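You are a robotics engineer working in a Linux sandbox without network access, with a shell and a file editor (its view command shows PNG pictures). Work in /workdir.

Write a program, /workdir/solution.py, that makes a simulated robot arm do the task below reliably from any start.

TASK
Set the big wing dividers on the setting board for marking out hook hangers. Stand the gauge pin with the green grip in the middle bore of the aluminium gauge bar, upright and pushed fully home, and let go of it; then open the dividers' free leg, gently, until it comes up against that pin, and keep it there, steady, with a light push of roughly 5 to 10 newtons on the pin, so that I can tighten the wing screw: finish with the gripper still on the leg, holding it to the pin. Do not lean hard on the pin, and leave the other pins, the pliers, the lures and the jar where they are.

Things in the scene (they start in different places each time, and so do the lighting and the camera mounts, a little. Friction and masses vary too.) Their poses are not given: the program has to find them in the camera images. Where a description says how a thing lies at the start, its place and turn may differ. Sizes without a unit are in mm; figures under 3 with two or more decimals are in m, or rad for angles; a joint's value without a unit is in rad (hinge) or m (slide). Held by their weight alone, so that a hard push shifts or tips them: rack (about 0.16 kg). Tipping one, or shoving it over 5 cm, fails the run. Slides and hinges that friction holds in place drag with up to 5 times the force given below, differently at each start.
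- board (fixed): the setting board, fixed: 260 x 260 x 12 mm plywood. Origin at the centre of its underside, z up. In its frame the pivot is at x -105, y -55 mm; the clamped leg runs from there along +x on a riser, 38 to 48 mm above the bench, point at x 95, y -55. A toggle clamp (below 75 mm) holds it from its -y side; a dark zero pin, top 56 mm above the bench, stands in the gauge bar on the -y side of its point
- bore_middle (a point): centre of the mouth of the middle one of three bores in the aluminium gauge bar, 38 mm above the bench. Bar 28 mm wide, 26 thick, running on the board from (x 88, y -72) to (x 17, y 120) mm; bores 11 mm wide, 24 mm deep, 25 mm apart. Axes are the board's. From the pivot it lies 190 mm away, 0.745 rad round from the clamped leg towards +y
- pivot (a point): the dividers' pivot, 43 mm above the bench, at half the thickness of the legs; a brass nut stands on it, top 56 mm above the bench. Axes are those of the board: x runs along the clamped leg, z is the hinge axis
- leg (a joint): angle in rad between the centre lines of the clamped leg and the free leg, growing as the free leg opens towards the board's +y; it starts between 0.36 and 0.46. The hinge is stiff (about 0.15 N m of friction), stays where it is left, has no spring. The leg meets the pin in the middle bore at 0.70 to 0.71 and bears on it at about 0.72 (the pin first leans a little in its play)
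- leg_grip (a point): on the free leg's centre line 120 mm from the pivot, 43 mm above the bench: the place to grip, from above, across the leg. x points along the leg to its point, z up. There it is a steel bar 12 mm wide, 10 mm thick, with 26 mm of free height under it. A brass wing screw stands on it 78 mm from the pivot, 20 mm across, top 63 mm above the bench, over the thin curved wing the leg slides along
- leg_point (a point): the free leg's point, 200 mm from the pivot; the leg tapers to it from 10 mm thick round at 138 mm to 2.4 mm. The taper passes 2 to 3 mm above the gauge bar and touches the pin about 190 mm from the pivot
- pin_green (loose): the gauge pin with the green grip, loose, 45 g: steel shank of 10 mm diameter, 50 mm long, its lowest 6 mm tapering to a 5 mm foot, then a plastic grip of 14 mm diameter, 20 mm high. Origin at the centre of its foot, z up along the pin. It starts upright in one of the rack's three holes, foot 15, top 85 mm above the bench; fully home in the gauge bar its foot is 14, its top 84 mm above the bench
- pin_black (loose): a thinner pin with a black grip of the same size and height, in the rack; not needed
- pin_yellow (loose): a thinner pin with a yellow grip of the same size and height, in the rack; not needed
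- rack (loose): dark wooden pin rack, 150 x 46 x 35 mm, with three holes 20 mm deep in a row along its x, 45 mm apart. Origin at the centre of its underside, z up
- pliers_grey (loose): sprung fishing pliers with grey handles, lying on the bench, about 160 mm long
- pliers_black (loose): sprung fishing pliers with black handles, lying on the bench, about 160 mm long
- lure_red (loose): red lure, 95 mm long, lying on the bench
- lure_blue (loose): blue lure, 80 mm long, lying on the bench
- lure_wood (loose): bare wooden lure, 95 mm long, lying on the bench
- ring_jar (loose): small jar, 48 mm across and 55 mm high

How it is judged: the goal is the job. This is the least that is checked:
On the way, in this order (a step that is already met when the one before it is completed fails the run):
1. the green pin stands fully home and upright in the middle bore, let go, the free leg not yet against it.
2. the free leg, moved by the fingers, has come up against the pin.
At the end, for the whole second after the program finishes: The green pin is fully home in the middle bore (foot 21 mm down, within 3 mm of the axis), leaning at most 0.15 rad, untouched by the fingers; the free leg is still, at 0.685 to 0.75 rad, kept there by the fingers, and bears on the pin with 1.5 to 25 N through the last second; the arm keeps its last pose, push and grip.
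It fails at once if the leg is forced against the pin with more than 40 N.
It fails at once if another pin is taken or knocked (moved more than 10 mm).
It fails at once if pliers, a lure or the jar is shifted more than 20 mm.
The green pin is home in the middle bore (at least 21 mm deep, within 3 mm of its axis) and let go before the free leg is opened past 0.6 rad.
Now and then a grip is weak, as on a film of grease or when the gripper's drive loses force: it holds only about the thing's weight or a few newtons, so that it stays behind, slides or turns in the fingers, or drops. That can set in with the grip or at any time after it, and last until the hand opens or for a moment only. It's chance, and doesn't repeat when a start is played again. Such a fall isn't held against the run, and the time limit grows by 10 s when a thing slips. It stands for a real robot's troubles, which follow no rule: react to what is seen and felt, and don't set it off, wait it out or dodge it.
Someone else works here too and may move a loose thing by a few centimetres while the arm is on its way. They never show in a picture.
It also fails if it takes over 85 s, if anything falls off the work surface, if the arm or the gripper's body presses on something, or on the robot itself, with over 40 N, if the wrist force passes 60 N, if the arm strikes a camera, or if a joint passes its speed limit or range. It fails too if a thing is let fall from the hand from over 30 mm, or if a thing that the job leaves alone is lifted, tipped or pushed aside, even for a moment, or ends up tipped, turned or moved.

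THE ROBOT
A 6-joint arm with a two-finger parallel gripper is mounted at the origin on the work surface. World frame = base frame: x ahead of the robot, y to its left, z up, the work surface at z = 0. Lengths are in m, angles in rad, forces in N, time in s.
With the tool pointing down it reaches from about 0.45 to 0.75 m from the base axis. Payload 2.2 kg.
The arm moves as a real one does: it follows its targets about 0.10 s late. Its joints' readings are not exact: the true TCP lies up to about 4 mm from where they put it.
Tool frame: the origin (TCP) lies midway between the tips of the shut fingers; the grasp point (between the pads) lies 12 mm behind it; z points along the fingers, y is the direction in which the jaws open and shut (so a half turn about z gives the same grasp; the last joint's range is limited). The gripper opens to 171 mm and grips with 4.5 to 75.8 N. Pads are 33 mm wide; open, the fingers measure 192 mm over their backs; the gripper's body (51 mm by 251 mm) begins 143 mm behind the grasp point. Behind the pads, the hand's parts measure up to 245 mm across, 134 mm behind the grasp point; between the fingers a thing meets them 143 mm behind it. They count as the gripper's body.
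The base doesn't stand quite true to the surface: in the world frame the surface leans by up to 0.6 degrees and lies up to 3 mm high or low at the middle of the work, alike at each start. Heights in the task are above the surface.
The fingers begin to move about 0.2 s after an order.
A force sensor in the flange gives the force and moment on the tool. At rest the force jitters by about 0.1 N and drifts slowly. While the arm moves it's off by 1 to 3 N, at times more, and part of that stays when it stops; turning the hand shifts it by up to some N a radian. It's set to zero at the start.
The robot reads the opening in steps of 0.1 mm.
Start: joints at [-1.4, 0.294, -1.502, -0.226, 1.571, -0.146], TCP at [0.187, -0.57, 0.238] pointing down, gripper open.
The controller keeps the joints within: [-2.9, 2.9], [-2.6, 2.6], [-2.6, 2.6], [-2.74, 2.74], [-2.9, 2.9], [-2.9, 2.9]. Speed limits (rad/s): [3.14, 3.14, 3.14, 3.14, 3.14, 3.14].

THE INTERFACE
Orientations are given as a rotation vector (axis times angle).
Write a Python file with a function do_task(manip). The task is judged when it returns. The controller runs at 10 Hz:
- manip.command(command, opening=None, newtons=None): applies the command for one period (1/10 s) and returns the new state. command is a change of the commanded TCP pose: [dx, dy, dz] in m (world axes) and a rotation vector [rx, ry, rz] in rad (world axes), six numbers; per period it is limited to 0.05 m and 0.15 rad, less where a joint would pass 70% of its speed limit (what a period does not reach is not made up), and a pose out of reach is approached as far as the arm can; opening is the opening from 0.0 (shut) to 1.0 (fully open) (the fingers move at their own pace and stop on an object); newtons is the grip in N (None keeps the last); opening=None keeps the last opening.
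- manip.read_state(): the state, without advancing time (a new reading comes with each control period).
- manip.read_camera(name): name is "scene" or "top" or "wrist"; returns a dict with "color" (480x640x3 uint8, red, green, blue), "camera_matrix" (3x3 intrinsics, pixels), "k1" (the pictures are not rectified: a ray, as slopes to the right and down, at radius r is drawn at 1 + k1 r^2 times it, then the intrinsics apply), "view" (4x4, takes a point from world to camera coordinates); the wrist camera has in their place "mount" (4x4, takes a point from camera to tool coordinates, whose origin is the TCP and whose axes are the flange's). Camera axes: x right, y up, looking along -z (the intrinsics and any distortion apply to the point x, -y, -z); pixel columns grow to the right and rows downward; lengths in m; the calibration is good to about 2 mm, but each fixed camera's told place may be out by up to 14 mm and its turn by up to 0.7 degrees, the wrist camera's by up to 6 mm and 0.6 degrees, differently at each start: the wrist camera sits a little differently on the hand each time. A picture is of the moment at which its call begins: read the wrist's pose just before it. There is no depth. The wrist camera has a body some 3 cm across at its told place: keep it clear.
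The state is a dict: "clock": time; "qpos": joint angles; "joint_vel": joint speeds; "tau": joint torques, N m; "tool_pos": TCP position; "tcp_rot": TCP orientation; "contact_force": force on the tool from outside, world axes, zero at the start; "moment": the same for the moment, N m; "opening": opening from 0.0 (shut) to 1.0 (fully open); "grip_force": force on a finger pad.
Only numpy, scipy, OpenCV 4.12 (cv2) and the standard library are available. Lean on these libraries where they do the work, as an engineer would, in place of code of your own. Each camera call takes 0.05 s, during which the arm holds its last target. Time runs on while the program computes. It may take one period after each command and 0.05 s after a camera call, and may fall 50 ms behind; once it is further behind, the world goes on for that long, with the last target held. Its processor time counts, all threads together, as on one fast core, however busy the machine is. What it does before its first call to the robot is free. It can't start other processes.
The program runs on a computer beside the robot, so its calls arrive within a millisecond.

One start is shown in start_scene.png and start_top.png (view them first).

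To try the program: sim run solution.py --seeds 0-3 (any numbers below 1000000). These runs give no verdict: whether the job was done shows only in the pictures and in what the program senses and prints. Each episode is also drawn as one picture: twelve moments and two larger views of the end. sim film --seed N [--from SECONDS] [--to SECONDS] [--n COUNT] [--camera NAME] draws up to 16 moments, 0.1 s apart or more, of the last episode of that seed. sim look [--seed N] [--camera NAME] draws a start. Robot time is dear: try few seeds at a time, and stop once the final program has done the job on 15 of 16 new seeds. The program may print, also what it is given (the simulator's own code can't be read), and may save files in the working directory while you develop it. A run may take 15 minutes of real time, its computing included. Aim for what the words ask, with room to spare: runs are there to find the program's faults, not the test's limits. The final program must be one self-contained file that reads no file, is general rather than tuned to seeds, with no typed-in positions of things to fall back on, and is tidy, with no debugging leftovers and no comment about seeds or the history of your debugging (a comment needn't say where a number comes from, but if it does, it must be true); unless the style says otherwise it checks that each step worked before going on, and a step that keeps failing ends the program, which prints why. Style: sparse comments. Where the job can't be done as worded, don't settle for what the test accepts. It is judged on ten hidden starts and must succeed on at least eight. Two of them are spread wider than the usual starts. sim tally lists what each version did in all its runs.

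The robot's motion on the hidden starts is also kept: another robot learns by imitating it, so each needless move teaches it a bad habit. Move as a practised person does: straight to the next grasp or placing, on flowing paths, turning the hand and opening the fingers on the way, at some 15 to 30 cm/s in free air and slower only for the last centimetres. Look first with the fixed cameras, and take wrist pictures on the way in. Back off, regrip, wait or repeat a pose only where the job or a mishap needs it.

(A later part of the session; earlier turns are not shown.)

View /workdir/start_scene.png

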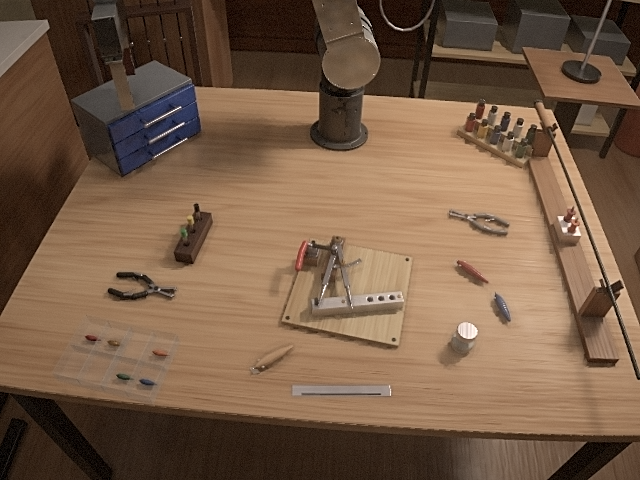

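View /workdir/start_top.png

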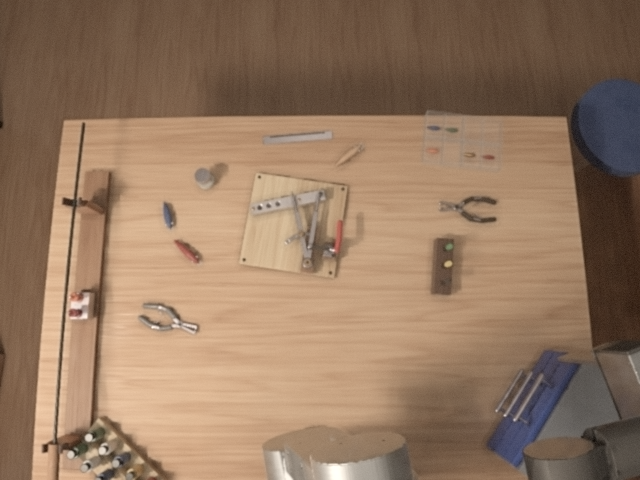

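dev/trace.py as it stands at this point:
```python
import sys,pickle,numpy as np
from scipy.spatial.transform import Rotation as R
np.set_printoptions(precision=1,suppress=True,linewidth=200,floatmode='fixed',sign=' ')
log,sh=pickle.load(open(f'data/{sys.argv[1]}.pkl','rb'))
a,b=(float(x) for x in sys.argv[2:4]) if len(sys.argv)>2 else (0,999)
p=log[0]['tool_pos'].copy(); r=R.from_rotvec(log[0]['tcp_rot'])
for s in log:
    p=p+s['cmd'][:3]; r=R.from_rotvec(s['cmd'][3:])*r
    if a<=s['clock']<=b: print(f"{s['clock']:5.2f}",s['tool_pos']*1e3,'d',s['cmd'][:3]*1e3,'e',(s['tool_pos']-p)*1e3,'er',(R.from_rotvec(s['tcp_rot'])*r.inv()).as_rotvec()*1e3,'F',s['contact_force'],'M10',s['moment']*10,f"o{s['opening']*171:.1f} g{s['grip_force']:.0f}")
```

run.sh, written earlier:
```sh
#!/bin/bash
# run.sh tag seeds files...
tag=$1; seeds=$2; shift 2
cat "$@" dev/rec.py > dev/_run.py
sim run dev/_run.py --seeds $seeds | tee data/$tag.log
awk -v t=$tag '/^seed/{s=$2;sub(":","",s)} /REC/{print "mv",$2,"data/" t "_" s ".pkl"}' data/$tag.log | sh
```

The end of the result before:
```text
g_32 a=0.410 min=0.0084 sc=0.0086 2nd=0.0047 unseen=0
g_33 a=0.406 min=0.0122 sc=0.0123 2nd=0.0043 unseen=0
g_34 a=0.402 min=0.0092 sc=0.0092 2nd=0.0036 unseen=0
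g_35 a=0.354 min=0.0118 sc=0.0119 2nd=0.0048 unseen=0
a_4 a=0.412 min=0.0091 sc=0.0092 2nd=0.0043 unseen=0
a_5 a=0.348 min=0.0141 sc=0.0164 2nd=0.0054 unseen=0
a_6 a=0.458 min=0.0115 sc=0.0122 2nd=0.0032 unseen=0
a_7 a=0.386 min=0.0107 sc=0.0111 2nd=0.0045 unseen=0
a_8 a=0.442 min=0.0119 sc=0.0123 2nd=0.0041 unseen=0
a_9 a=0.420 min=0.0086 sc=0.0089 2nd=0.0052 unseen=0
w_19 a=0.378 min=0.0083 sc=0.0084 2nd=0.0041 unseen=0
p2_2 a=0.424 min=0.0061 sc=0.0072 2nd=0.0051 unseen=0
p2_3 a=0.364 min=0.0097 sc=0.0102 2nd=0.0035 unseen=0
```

```bash
cd /workdir; grep -n -i -e dbg -e seed -e todo solution.py; sim run solution.py --seeds 1000-1007 | tee data/final1.log
```

```text
seed 1000: ran (14.85 s)
  peaks (forces smoothed over 0.04 s; joint_speed as a share of its limit): {'wrist_N': 11.59, 'joint_speed': 0.22}
  printed:
    Done: the leg is held to the pin with about 7.3 N.
seed 1001: ran (14.65 s)
  peaks (forces smoothed over 0.04 s; joint_speed as a share of its limit): {'wrist_N': 13.34, 'joint_speed': 0.24}
  printed:
    Done: the leg is held to the pin with about 7.5 N.
seed 1002: ran (16.1 s)
  peaks (forces smoothed over 0.04 s; joint_speed as a share of its limit): {'wrist_N': 11.55, 'joint_speed': 0.23}
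  printed:
    Mishap: the grip is too weak to lift the pin.
    Done: the leg is held to the pin with about 7.4 N.
seed 1003: ran (15.25 s)
  peaks (forces smoothed over 0.04 s; joint_speed as a share of its limit): {'wrist_N': 11.25, 'joint_speed': 0.18}
  printed:
    Done: the leg is held to the pin with about 7.4 N.
seed 1004: ran (16.2 s)
  peaks (forces smoothed over 0.04 s; joint_speed as a share of its limit): {'wrist_N': 11.07, 'joint_speed': 0.23}
  printed:
    Mishap: the grip is too weak to lift the pin.
    Done: the leg is held to the pin with about 7.3 N.
seed 1005: ran (15.6 s)
  peaks (forces smoothed over 0.04 s; joint_speed as a share of its limit): {'wrist_N': 13.37, 'joint_speed': 0.18}
  printed:
    Mishap: the grip is too weak to lift the pin.
    Done: the leg is held to the pin with about 7.4 N.
seed 1006: ran (14.75 s)
  peaks (forces smoothed over 0.04 s; joint_speed as a share of its limit): {'wrist_N': 12.39, 'joint_speed': 0.23}
  printed:
    Done: the leg is held to the pin with about 7.4 N.
seed 1007: ran (15.05 s)
  peaks (forces smoothed over 0.04 s; joint_speed as a share of its limit): {'wrist_N': 13.49, 'joint_speed': 0.18}
  printed:
    Done: the leg is held to the pin with about 7.3 N.
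seed 1000 drawn, picture: /workdir/pics/film_38_1000.png
seed 1001 drawn, picture: /workdir/pics/film_38_1001.png
seed 1002 drawn, picture: /workdir/pics/film_38_1002.png
seed 1003 drawn, picture: /workdir/pics/film_38_1003.png
seed 1004 drawn, picture: /workdir/pics/film_38_1004.png
seed 1005 drawn, picture: /workdir/pics/film_38_1005.png
seed 1006 drawn, picture: /workdir/pics/film_38_1006.png
seed 1007 drawn, picture: /workdir/pics/film_38_1007.png
8 run
```

```bash
cd /workdir; python3 dev/trace.py g_34 2.8 5.2 | awk '{print $1,$5,$(NF-1),$NF}' | tr '\n' ';'; echo
cat > dev/short.py <<'E'

_step=Arm.step
def _s(self,*a):
    _step(self,*a)
    if self.gap<.02: print(round(self.state['grip_force']),end=' ')
    if self.state['clock']>4.8: raise Failure('probe over')
Arm.step=_s
E
for s in 1002 1004-1005; do dev/run.sh s $s solution.py dev/short.py | grep -e Stopped -e Mishap -e '^seed.*ran'; done
cat > dev/fin.py <<'E'
import sys,cv2,numpy as np
T=[cv2.resize(cv2.imread(f)[675:],None,fx=.8,fy=.8) for f in sys.argv[1:]]
cv2.imwrite('/tmp/a.png',np.vstack([np.hstack(T[i:i+2]) for i in range(0,len(T),2)]))
E
python3 dev/fin.py pics/film_38_100?.png
```

View /tmp/a.png

```text
2.80 53.0] o20.1 g0;2.90 52.8] o13.4 g20;3.00 52.8] o13.4 g20;3.10 52.6] o13.9 g2;3.20 53.5] o13.9 g2;3.30 53.5] o13.9 g2;3.40 52.9] o13.9 g2;3.50 52.4] o13.9 g2;3.60 52.5] o21.7 g0;3.70 52.5] o28.8 g0;3.85 52.5] o29.9 g0;3.95 52.5] o29.9 g0;4.05 52.4] o22.2 g0;4.15 52.5] o13.3 g20;4.25 52.4] o13.3 g20;4.35 52.5] o13.3 g20;4.45 53.6] o13.3 g20;4.55 61.5] o13.3 g20;4.65 74.5] o13.3 g20;4.75 91.5] o13.3 g20;4.85 111.9] o13.3 g20;4.95 128.9] o13.3 g20;5.05 140.9] o13.3 g20;5.15 150.5] o13.3 g20;
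seed 1002: ran (6.2 s)
    20 20 20 20 20 20 20 20 20 20 20 20 20 20 20 20 20 20 20 Stopped: probe over.
seed 1004: ran (6.15 s)
    20 20 4 4 4 Mishap: the grip is too weak to lift the pin.
    4 4 20 20 20 Stopped: probe over.
seed 1005: ran (6.2 s)
    20 20 20 20 20 20 20 20 20 20 20 20 20 20 20 20 Stopped: probe over.
```

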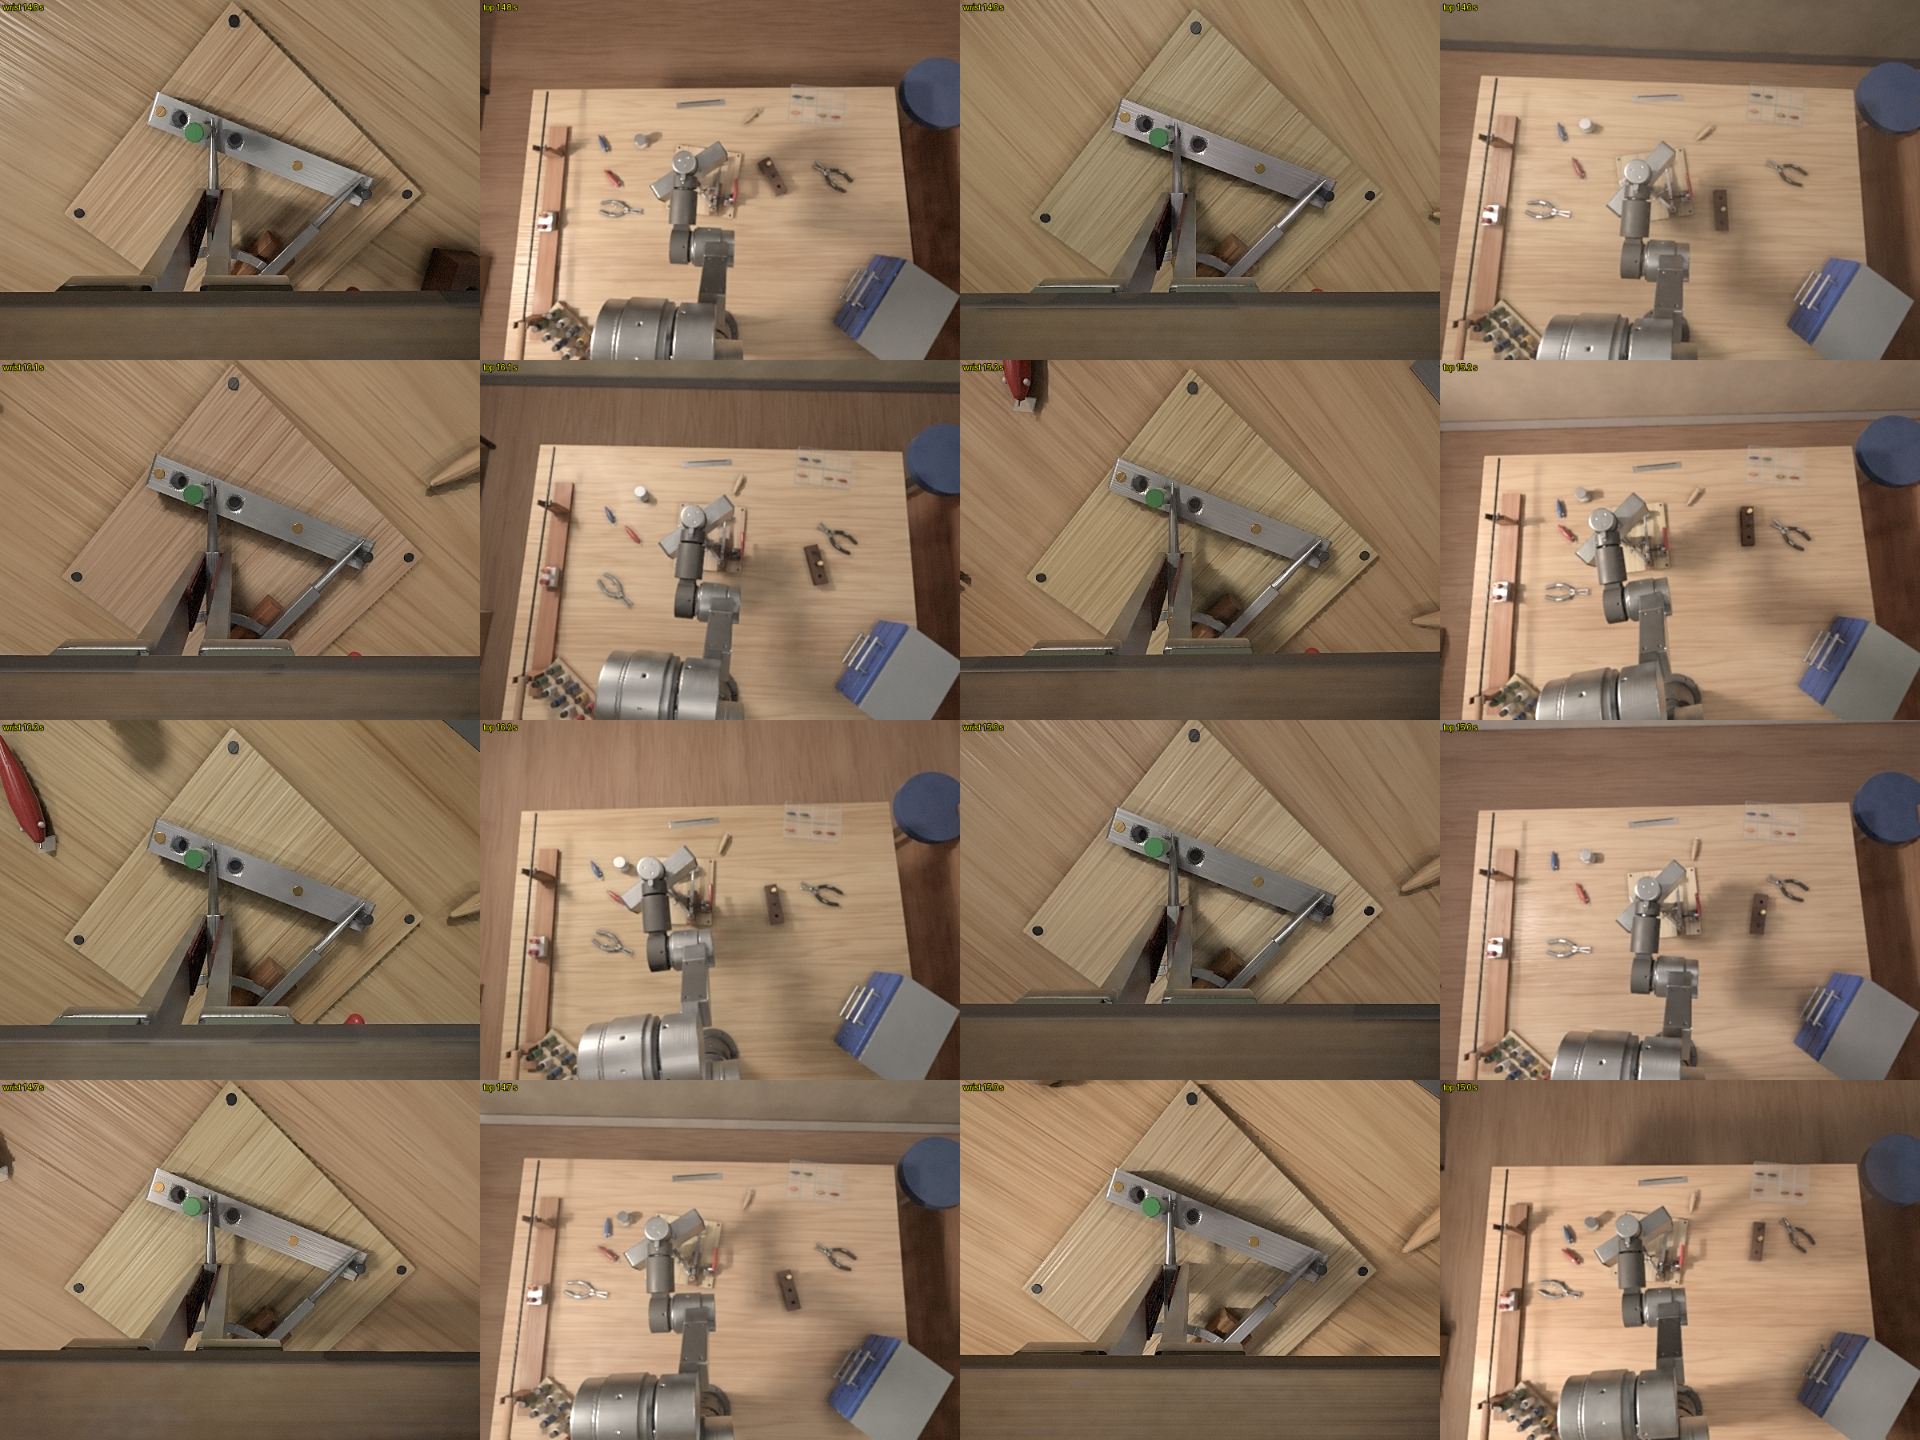

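```bash
cd /workdir; sim run solution.py --seeds 1008-1015 | tee data/final2.log | grep -v drawn; python3 dev/fin.py $(grep -o '/workdir/pics/.*png' data/final2.log); sim tally | tail -8
```

View /tmp/a.png

```text
seed 1008: ran (18.95 s)
  peaks (forces smoothed over 0.04 s; joint_speed as a share of its limit): {'wrist_N': 13.66, 'joint_speed': 0.32}
  printed:
    Done: the leg is held to the pin with about 7.5 N.
seed 1009: ran (14.55 s)
  peaks (forces smoothed over 0.04 s; joint_speed as a share of its limit): {'wrist_N': 12.38, 'joint_speed': 0.29}
  printed:
    Done: the leg is held to the pin with about 7.3 N.
seed 1010: ran (14.85 s)
  peaks (forces smoothed over 0.04 s; joint_speed as a share of its limit): {'wrist_N': 11.8, 'joint_speed': 0.2}
  printed:
    Done: the leg is held to the pin with about 7.3 N.
seed 1011: ran (15.15 s)
  peaks (forces smoothed over 0.04 s; joint_speed as a share of its limit): {'wrist_N': 12.06, 'joint_speed': 0.19}
  printed:
    Done: the leg is held to the pin with about 7.3 N.
seed 1012: ran (14.65 s)
  peaks (forces smoothed over 0.04 s; joint_speed as a share of its limit): {'wrist_N': 12.89, 'joint_speed': 0.24}
  printed:
    Done: the leg is held to the pin with about 7.6 N.
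seed 1013: ran (14.25 s)
  peaks (forces smoothed over 0.04 s; joint_speed as a share of its limit): {'wrist_N': 12.57, 'joint_speed': 0.25}
  printed:
    Done: the leg is held to the pin with about 7.2 N.
seed 1014: ran (15.05 s)
  peaks (forces smoothed over 0.04 s; joint_speed as a share of its limit): {'wrist_N': 11.43, 'joint_speed': 0.18}
  printed:
    Done: the leg is held to the pin with about 7.4 N.
seed 1015: ran (18.65 s)
  peaks (forces smoothed over 0.04 s; joint_speed as a share of its limit): {'wrist_N': 12.07, 'joint_speed': 0.21}
  printed:
    Mishap: the grip is too weak to lift the pin.
    Mishap: the grip is too weak to lift the pin.
    Done: the leg is held to the pin with about 7.4 N.
8 run
version 13, dev/_run.py: 1 runs, on seeds 6; peak wrist force 10 N, highest fall 89 mm, largest shift of a thing to be left alone 2 mm
version 14, dev/_run.py: 1 runs, on seeds 9; peak wrist force 13 N, highest fall 0 mm, largest shift of a thing to be left alone 1 mm
version 15, dev/_run.py: 2 runs, on seeds 19,32; peak wrist force 14 N, highest fall 0 mm, largest shift of a thing to be left alone 2 mm
version 16, dev/_run.py: 1 runs, on seeds 4; peak wrist force 11 N, highest fall 88 mm, largest shift of a thing to be left alone 2 mm
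version 17, dev/_run.py: 1 runs, on seeds 10; peak wrist force 4 N, highest fall 46 mm, largest shift of a thing to be left alone 2 mm
version 18, dev/_run.py: 4 runs, on seeds 32-35; peak wrist force 15 N, highest fall 0 mm, largest shift of a thing to be left alone 2 mm
version 19, solution.py as it stands: 16 runs, on seeds 1000-1015; peak wrist force 14 N, highest fall 0 mm, largest shift of a thing to be left alone 10 mm
version 20, dev/_run.py: 3 runs, on seeds 1002,1004-1005; peak wrist force 5 N, highest fall 0 mm, largest shift of a thing to be left alone 2 mm
```

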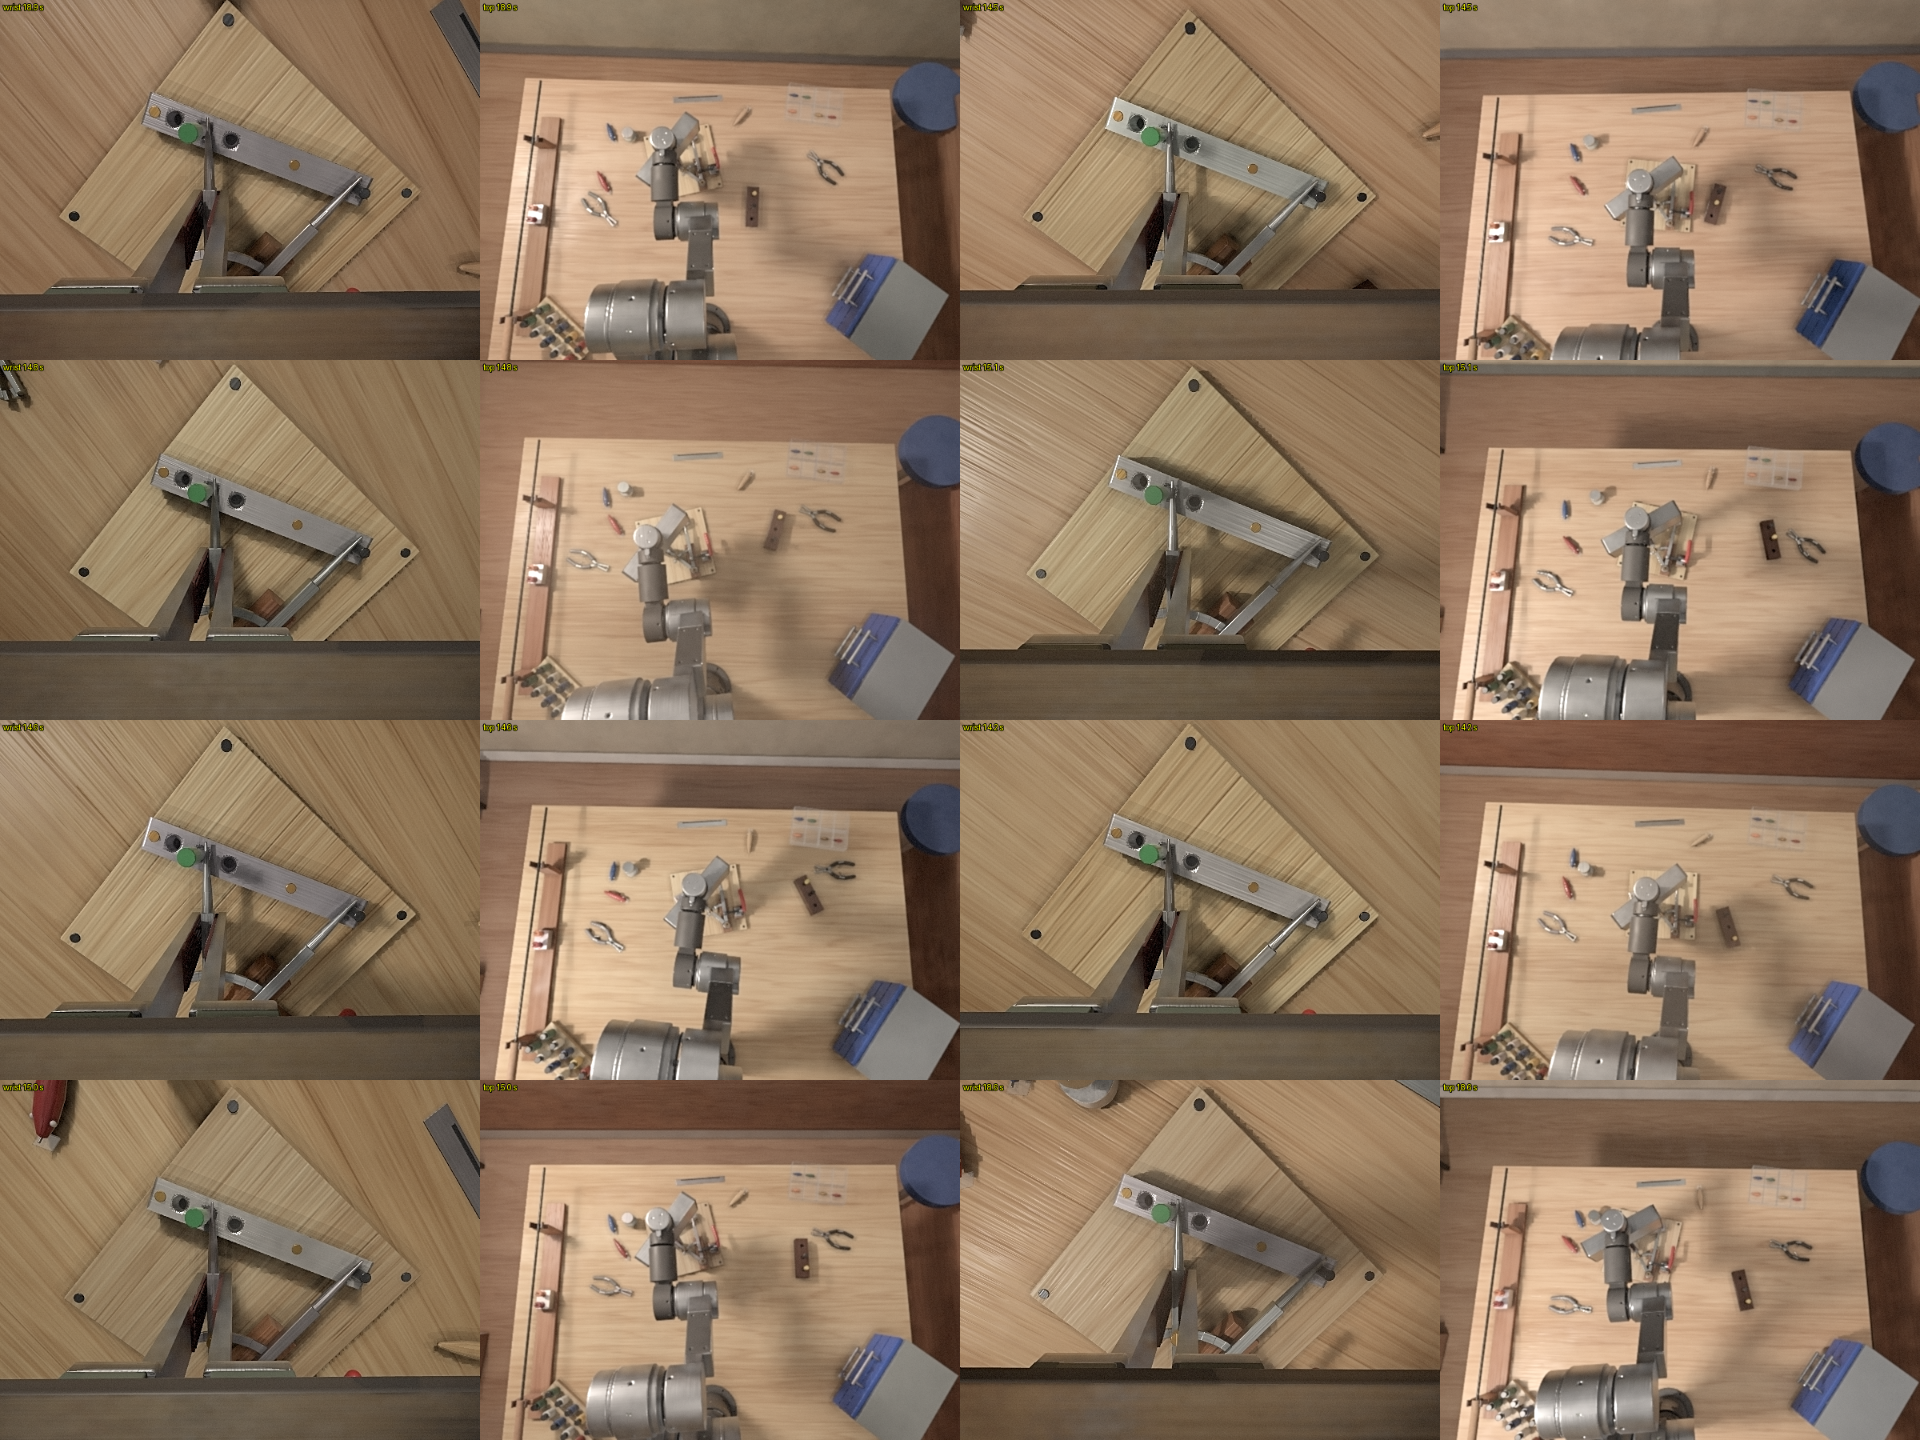

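```bash
cd /workdir; sim tally | cut -c1-170 | head -13; f=$(sim film --seed 1008 --from 1.6 --to 5.35 --n 16 --camera wrist | grep -o '/workdir.*png'); cp $f /tmp/a.png;  f=$(sim film --seed 1008 --from 5.6 --to 13.1 --n 16 --camera wrist | grep -o '/workdir.*png'); cp $f /tmp/b.png
```

View /tmp/a.png

View /tmp/b.png

```text
versions 1-8: 16 runs
version 9, dev/_run.py: 1 runs, on seeds 6; peak wrist force 13 N, highest fall 0 mm, largest shift of a thing to be left alone 2 mm
version 10, dev/_run.py: 1 runs, on seeds 4; peak wrist force 6 N, highest fall 88 mm, largest shift of a thing to be left alone 2 mm
version 11, dev/_run.py: 1 runs, on seeds 8; peak wrist force 14 N, highest fall 0 mm, largest shift of a thing to be left alone 1 mm
version 12, dev/_run.py: 1 runs, on seeds 4; peak wrist force 11 N, highest fall 88 mm, largest shift of a thing to be left alone 2 mm
version 13, dev/_run.py: 1 runs, on seeds 6; peak wrist force 10 N, highest fall 89 mm, largest shift of a thing to be left alone 2 mm
version 14, dev/_run.py: 1 runs, on seeds 9; peak wrist force 13 N, highest fall 0 mm, largest shift of a thing to be left alone 1 mm
version 15, dev/_run.py: 2 runs, on seeds 19,32; peak wrist force 14 N, highest fall 0 mm, largest shift of a thing to be left alone 2 mm
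version 16, dev/_run.py: 1 runs, on seeds 4; peak wrist force 11 N, highest fall 88 mm, largest shift of a thing to be left alone 2 mm
version 17, dev/_run.py: 1 runs, on seeds 10; peak wrist force 4 N, highest fall 46 mm, largest shift of a thing to be left alone 2 mm
version 18, dev/_run.py: 4 runs, on seeds 32-35; peak wrist force 15 N, highest fall 0 mm, largest shift of a thing to be left alone 2 mm
version 19, solution.py as it stands: 16 runs, on seeds 1000-1015; peak wrist force 14 N, highest fall 0 mm, largest shift of a thing to be left alone 10 mm
version 20, dev/_run.py: 3 runs, on seeds 1002,1004-1005; peak wrist force 5 N, highest fall 0 mm, largest shift of a thing to be left alone 2 mm
```

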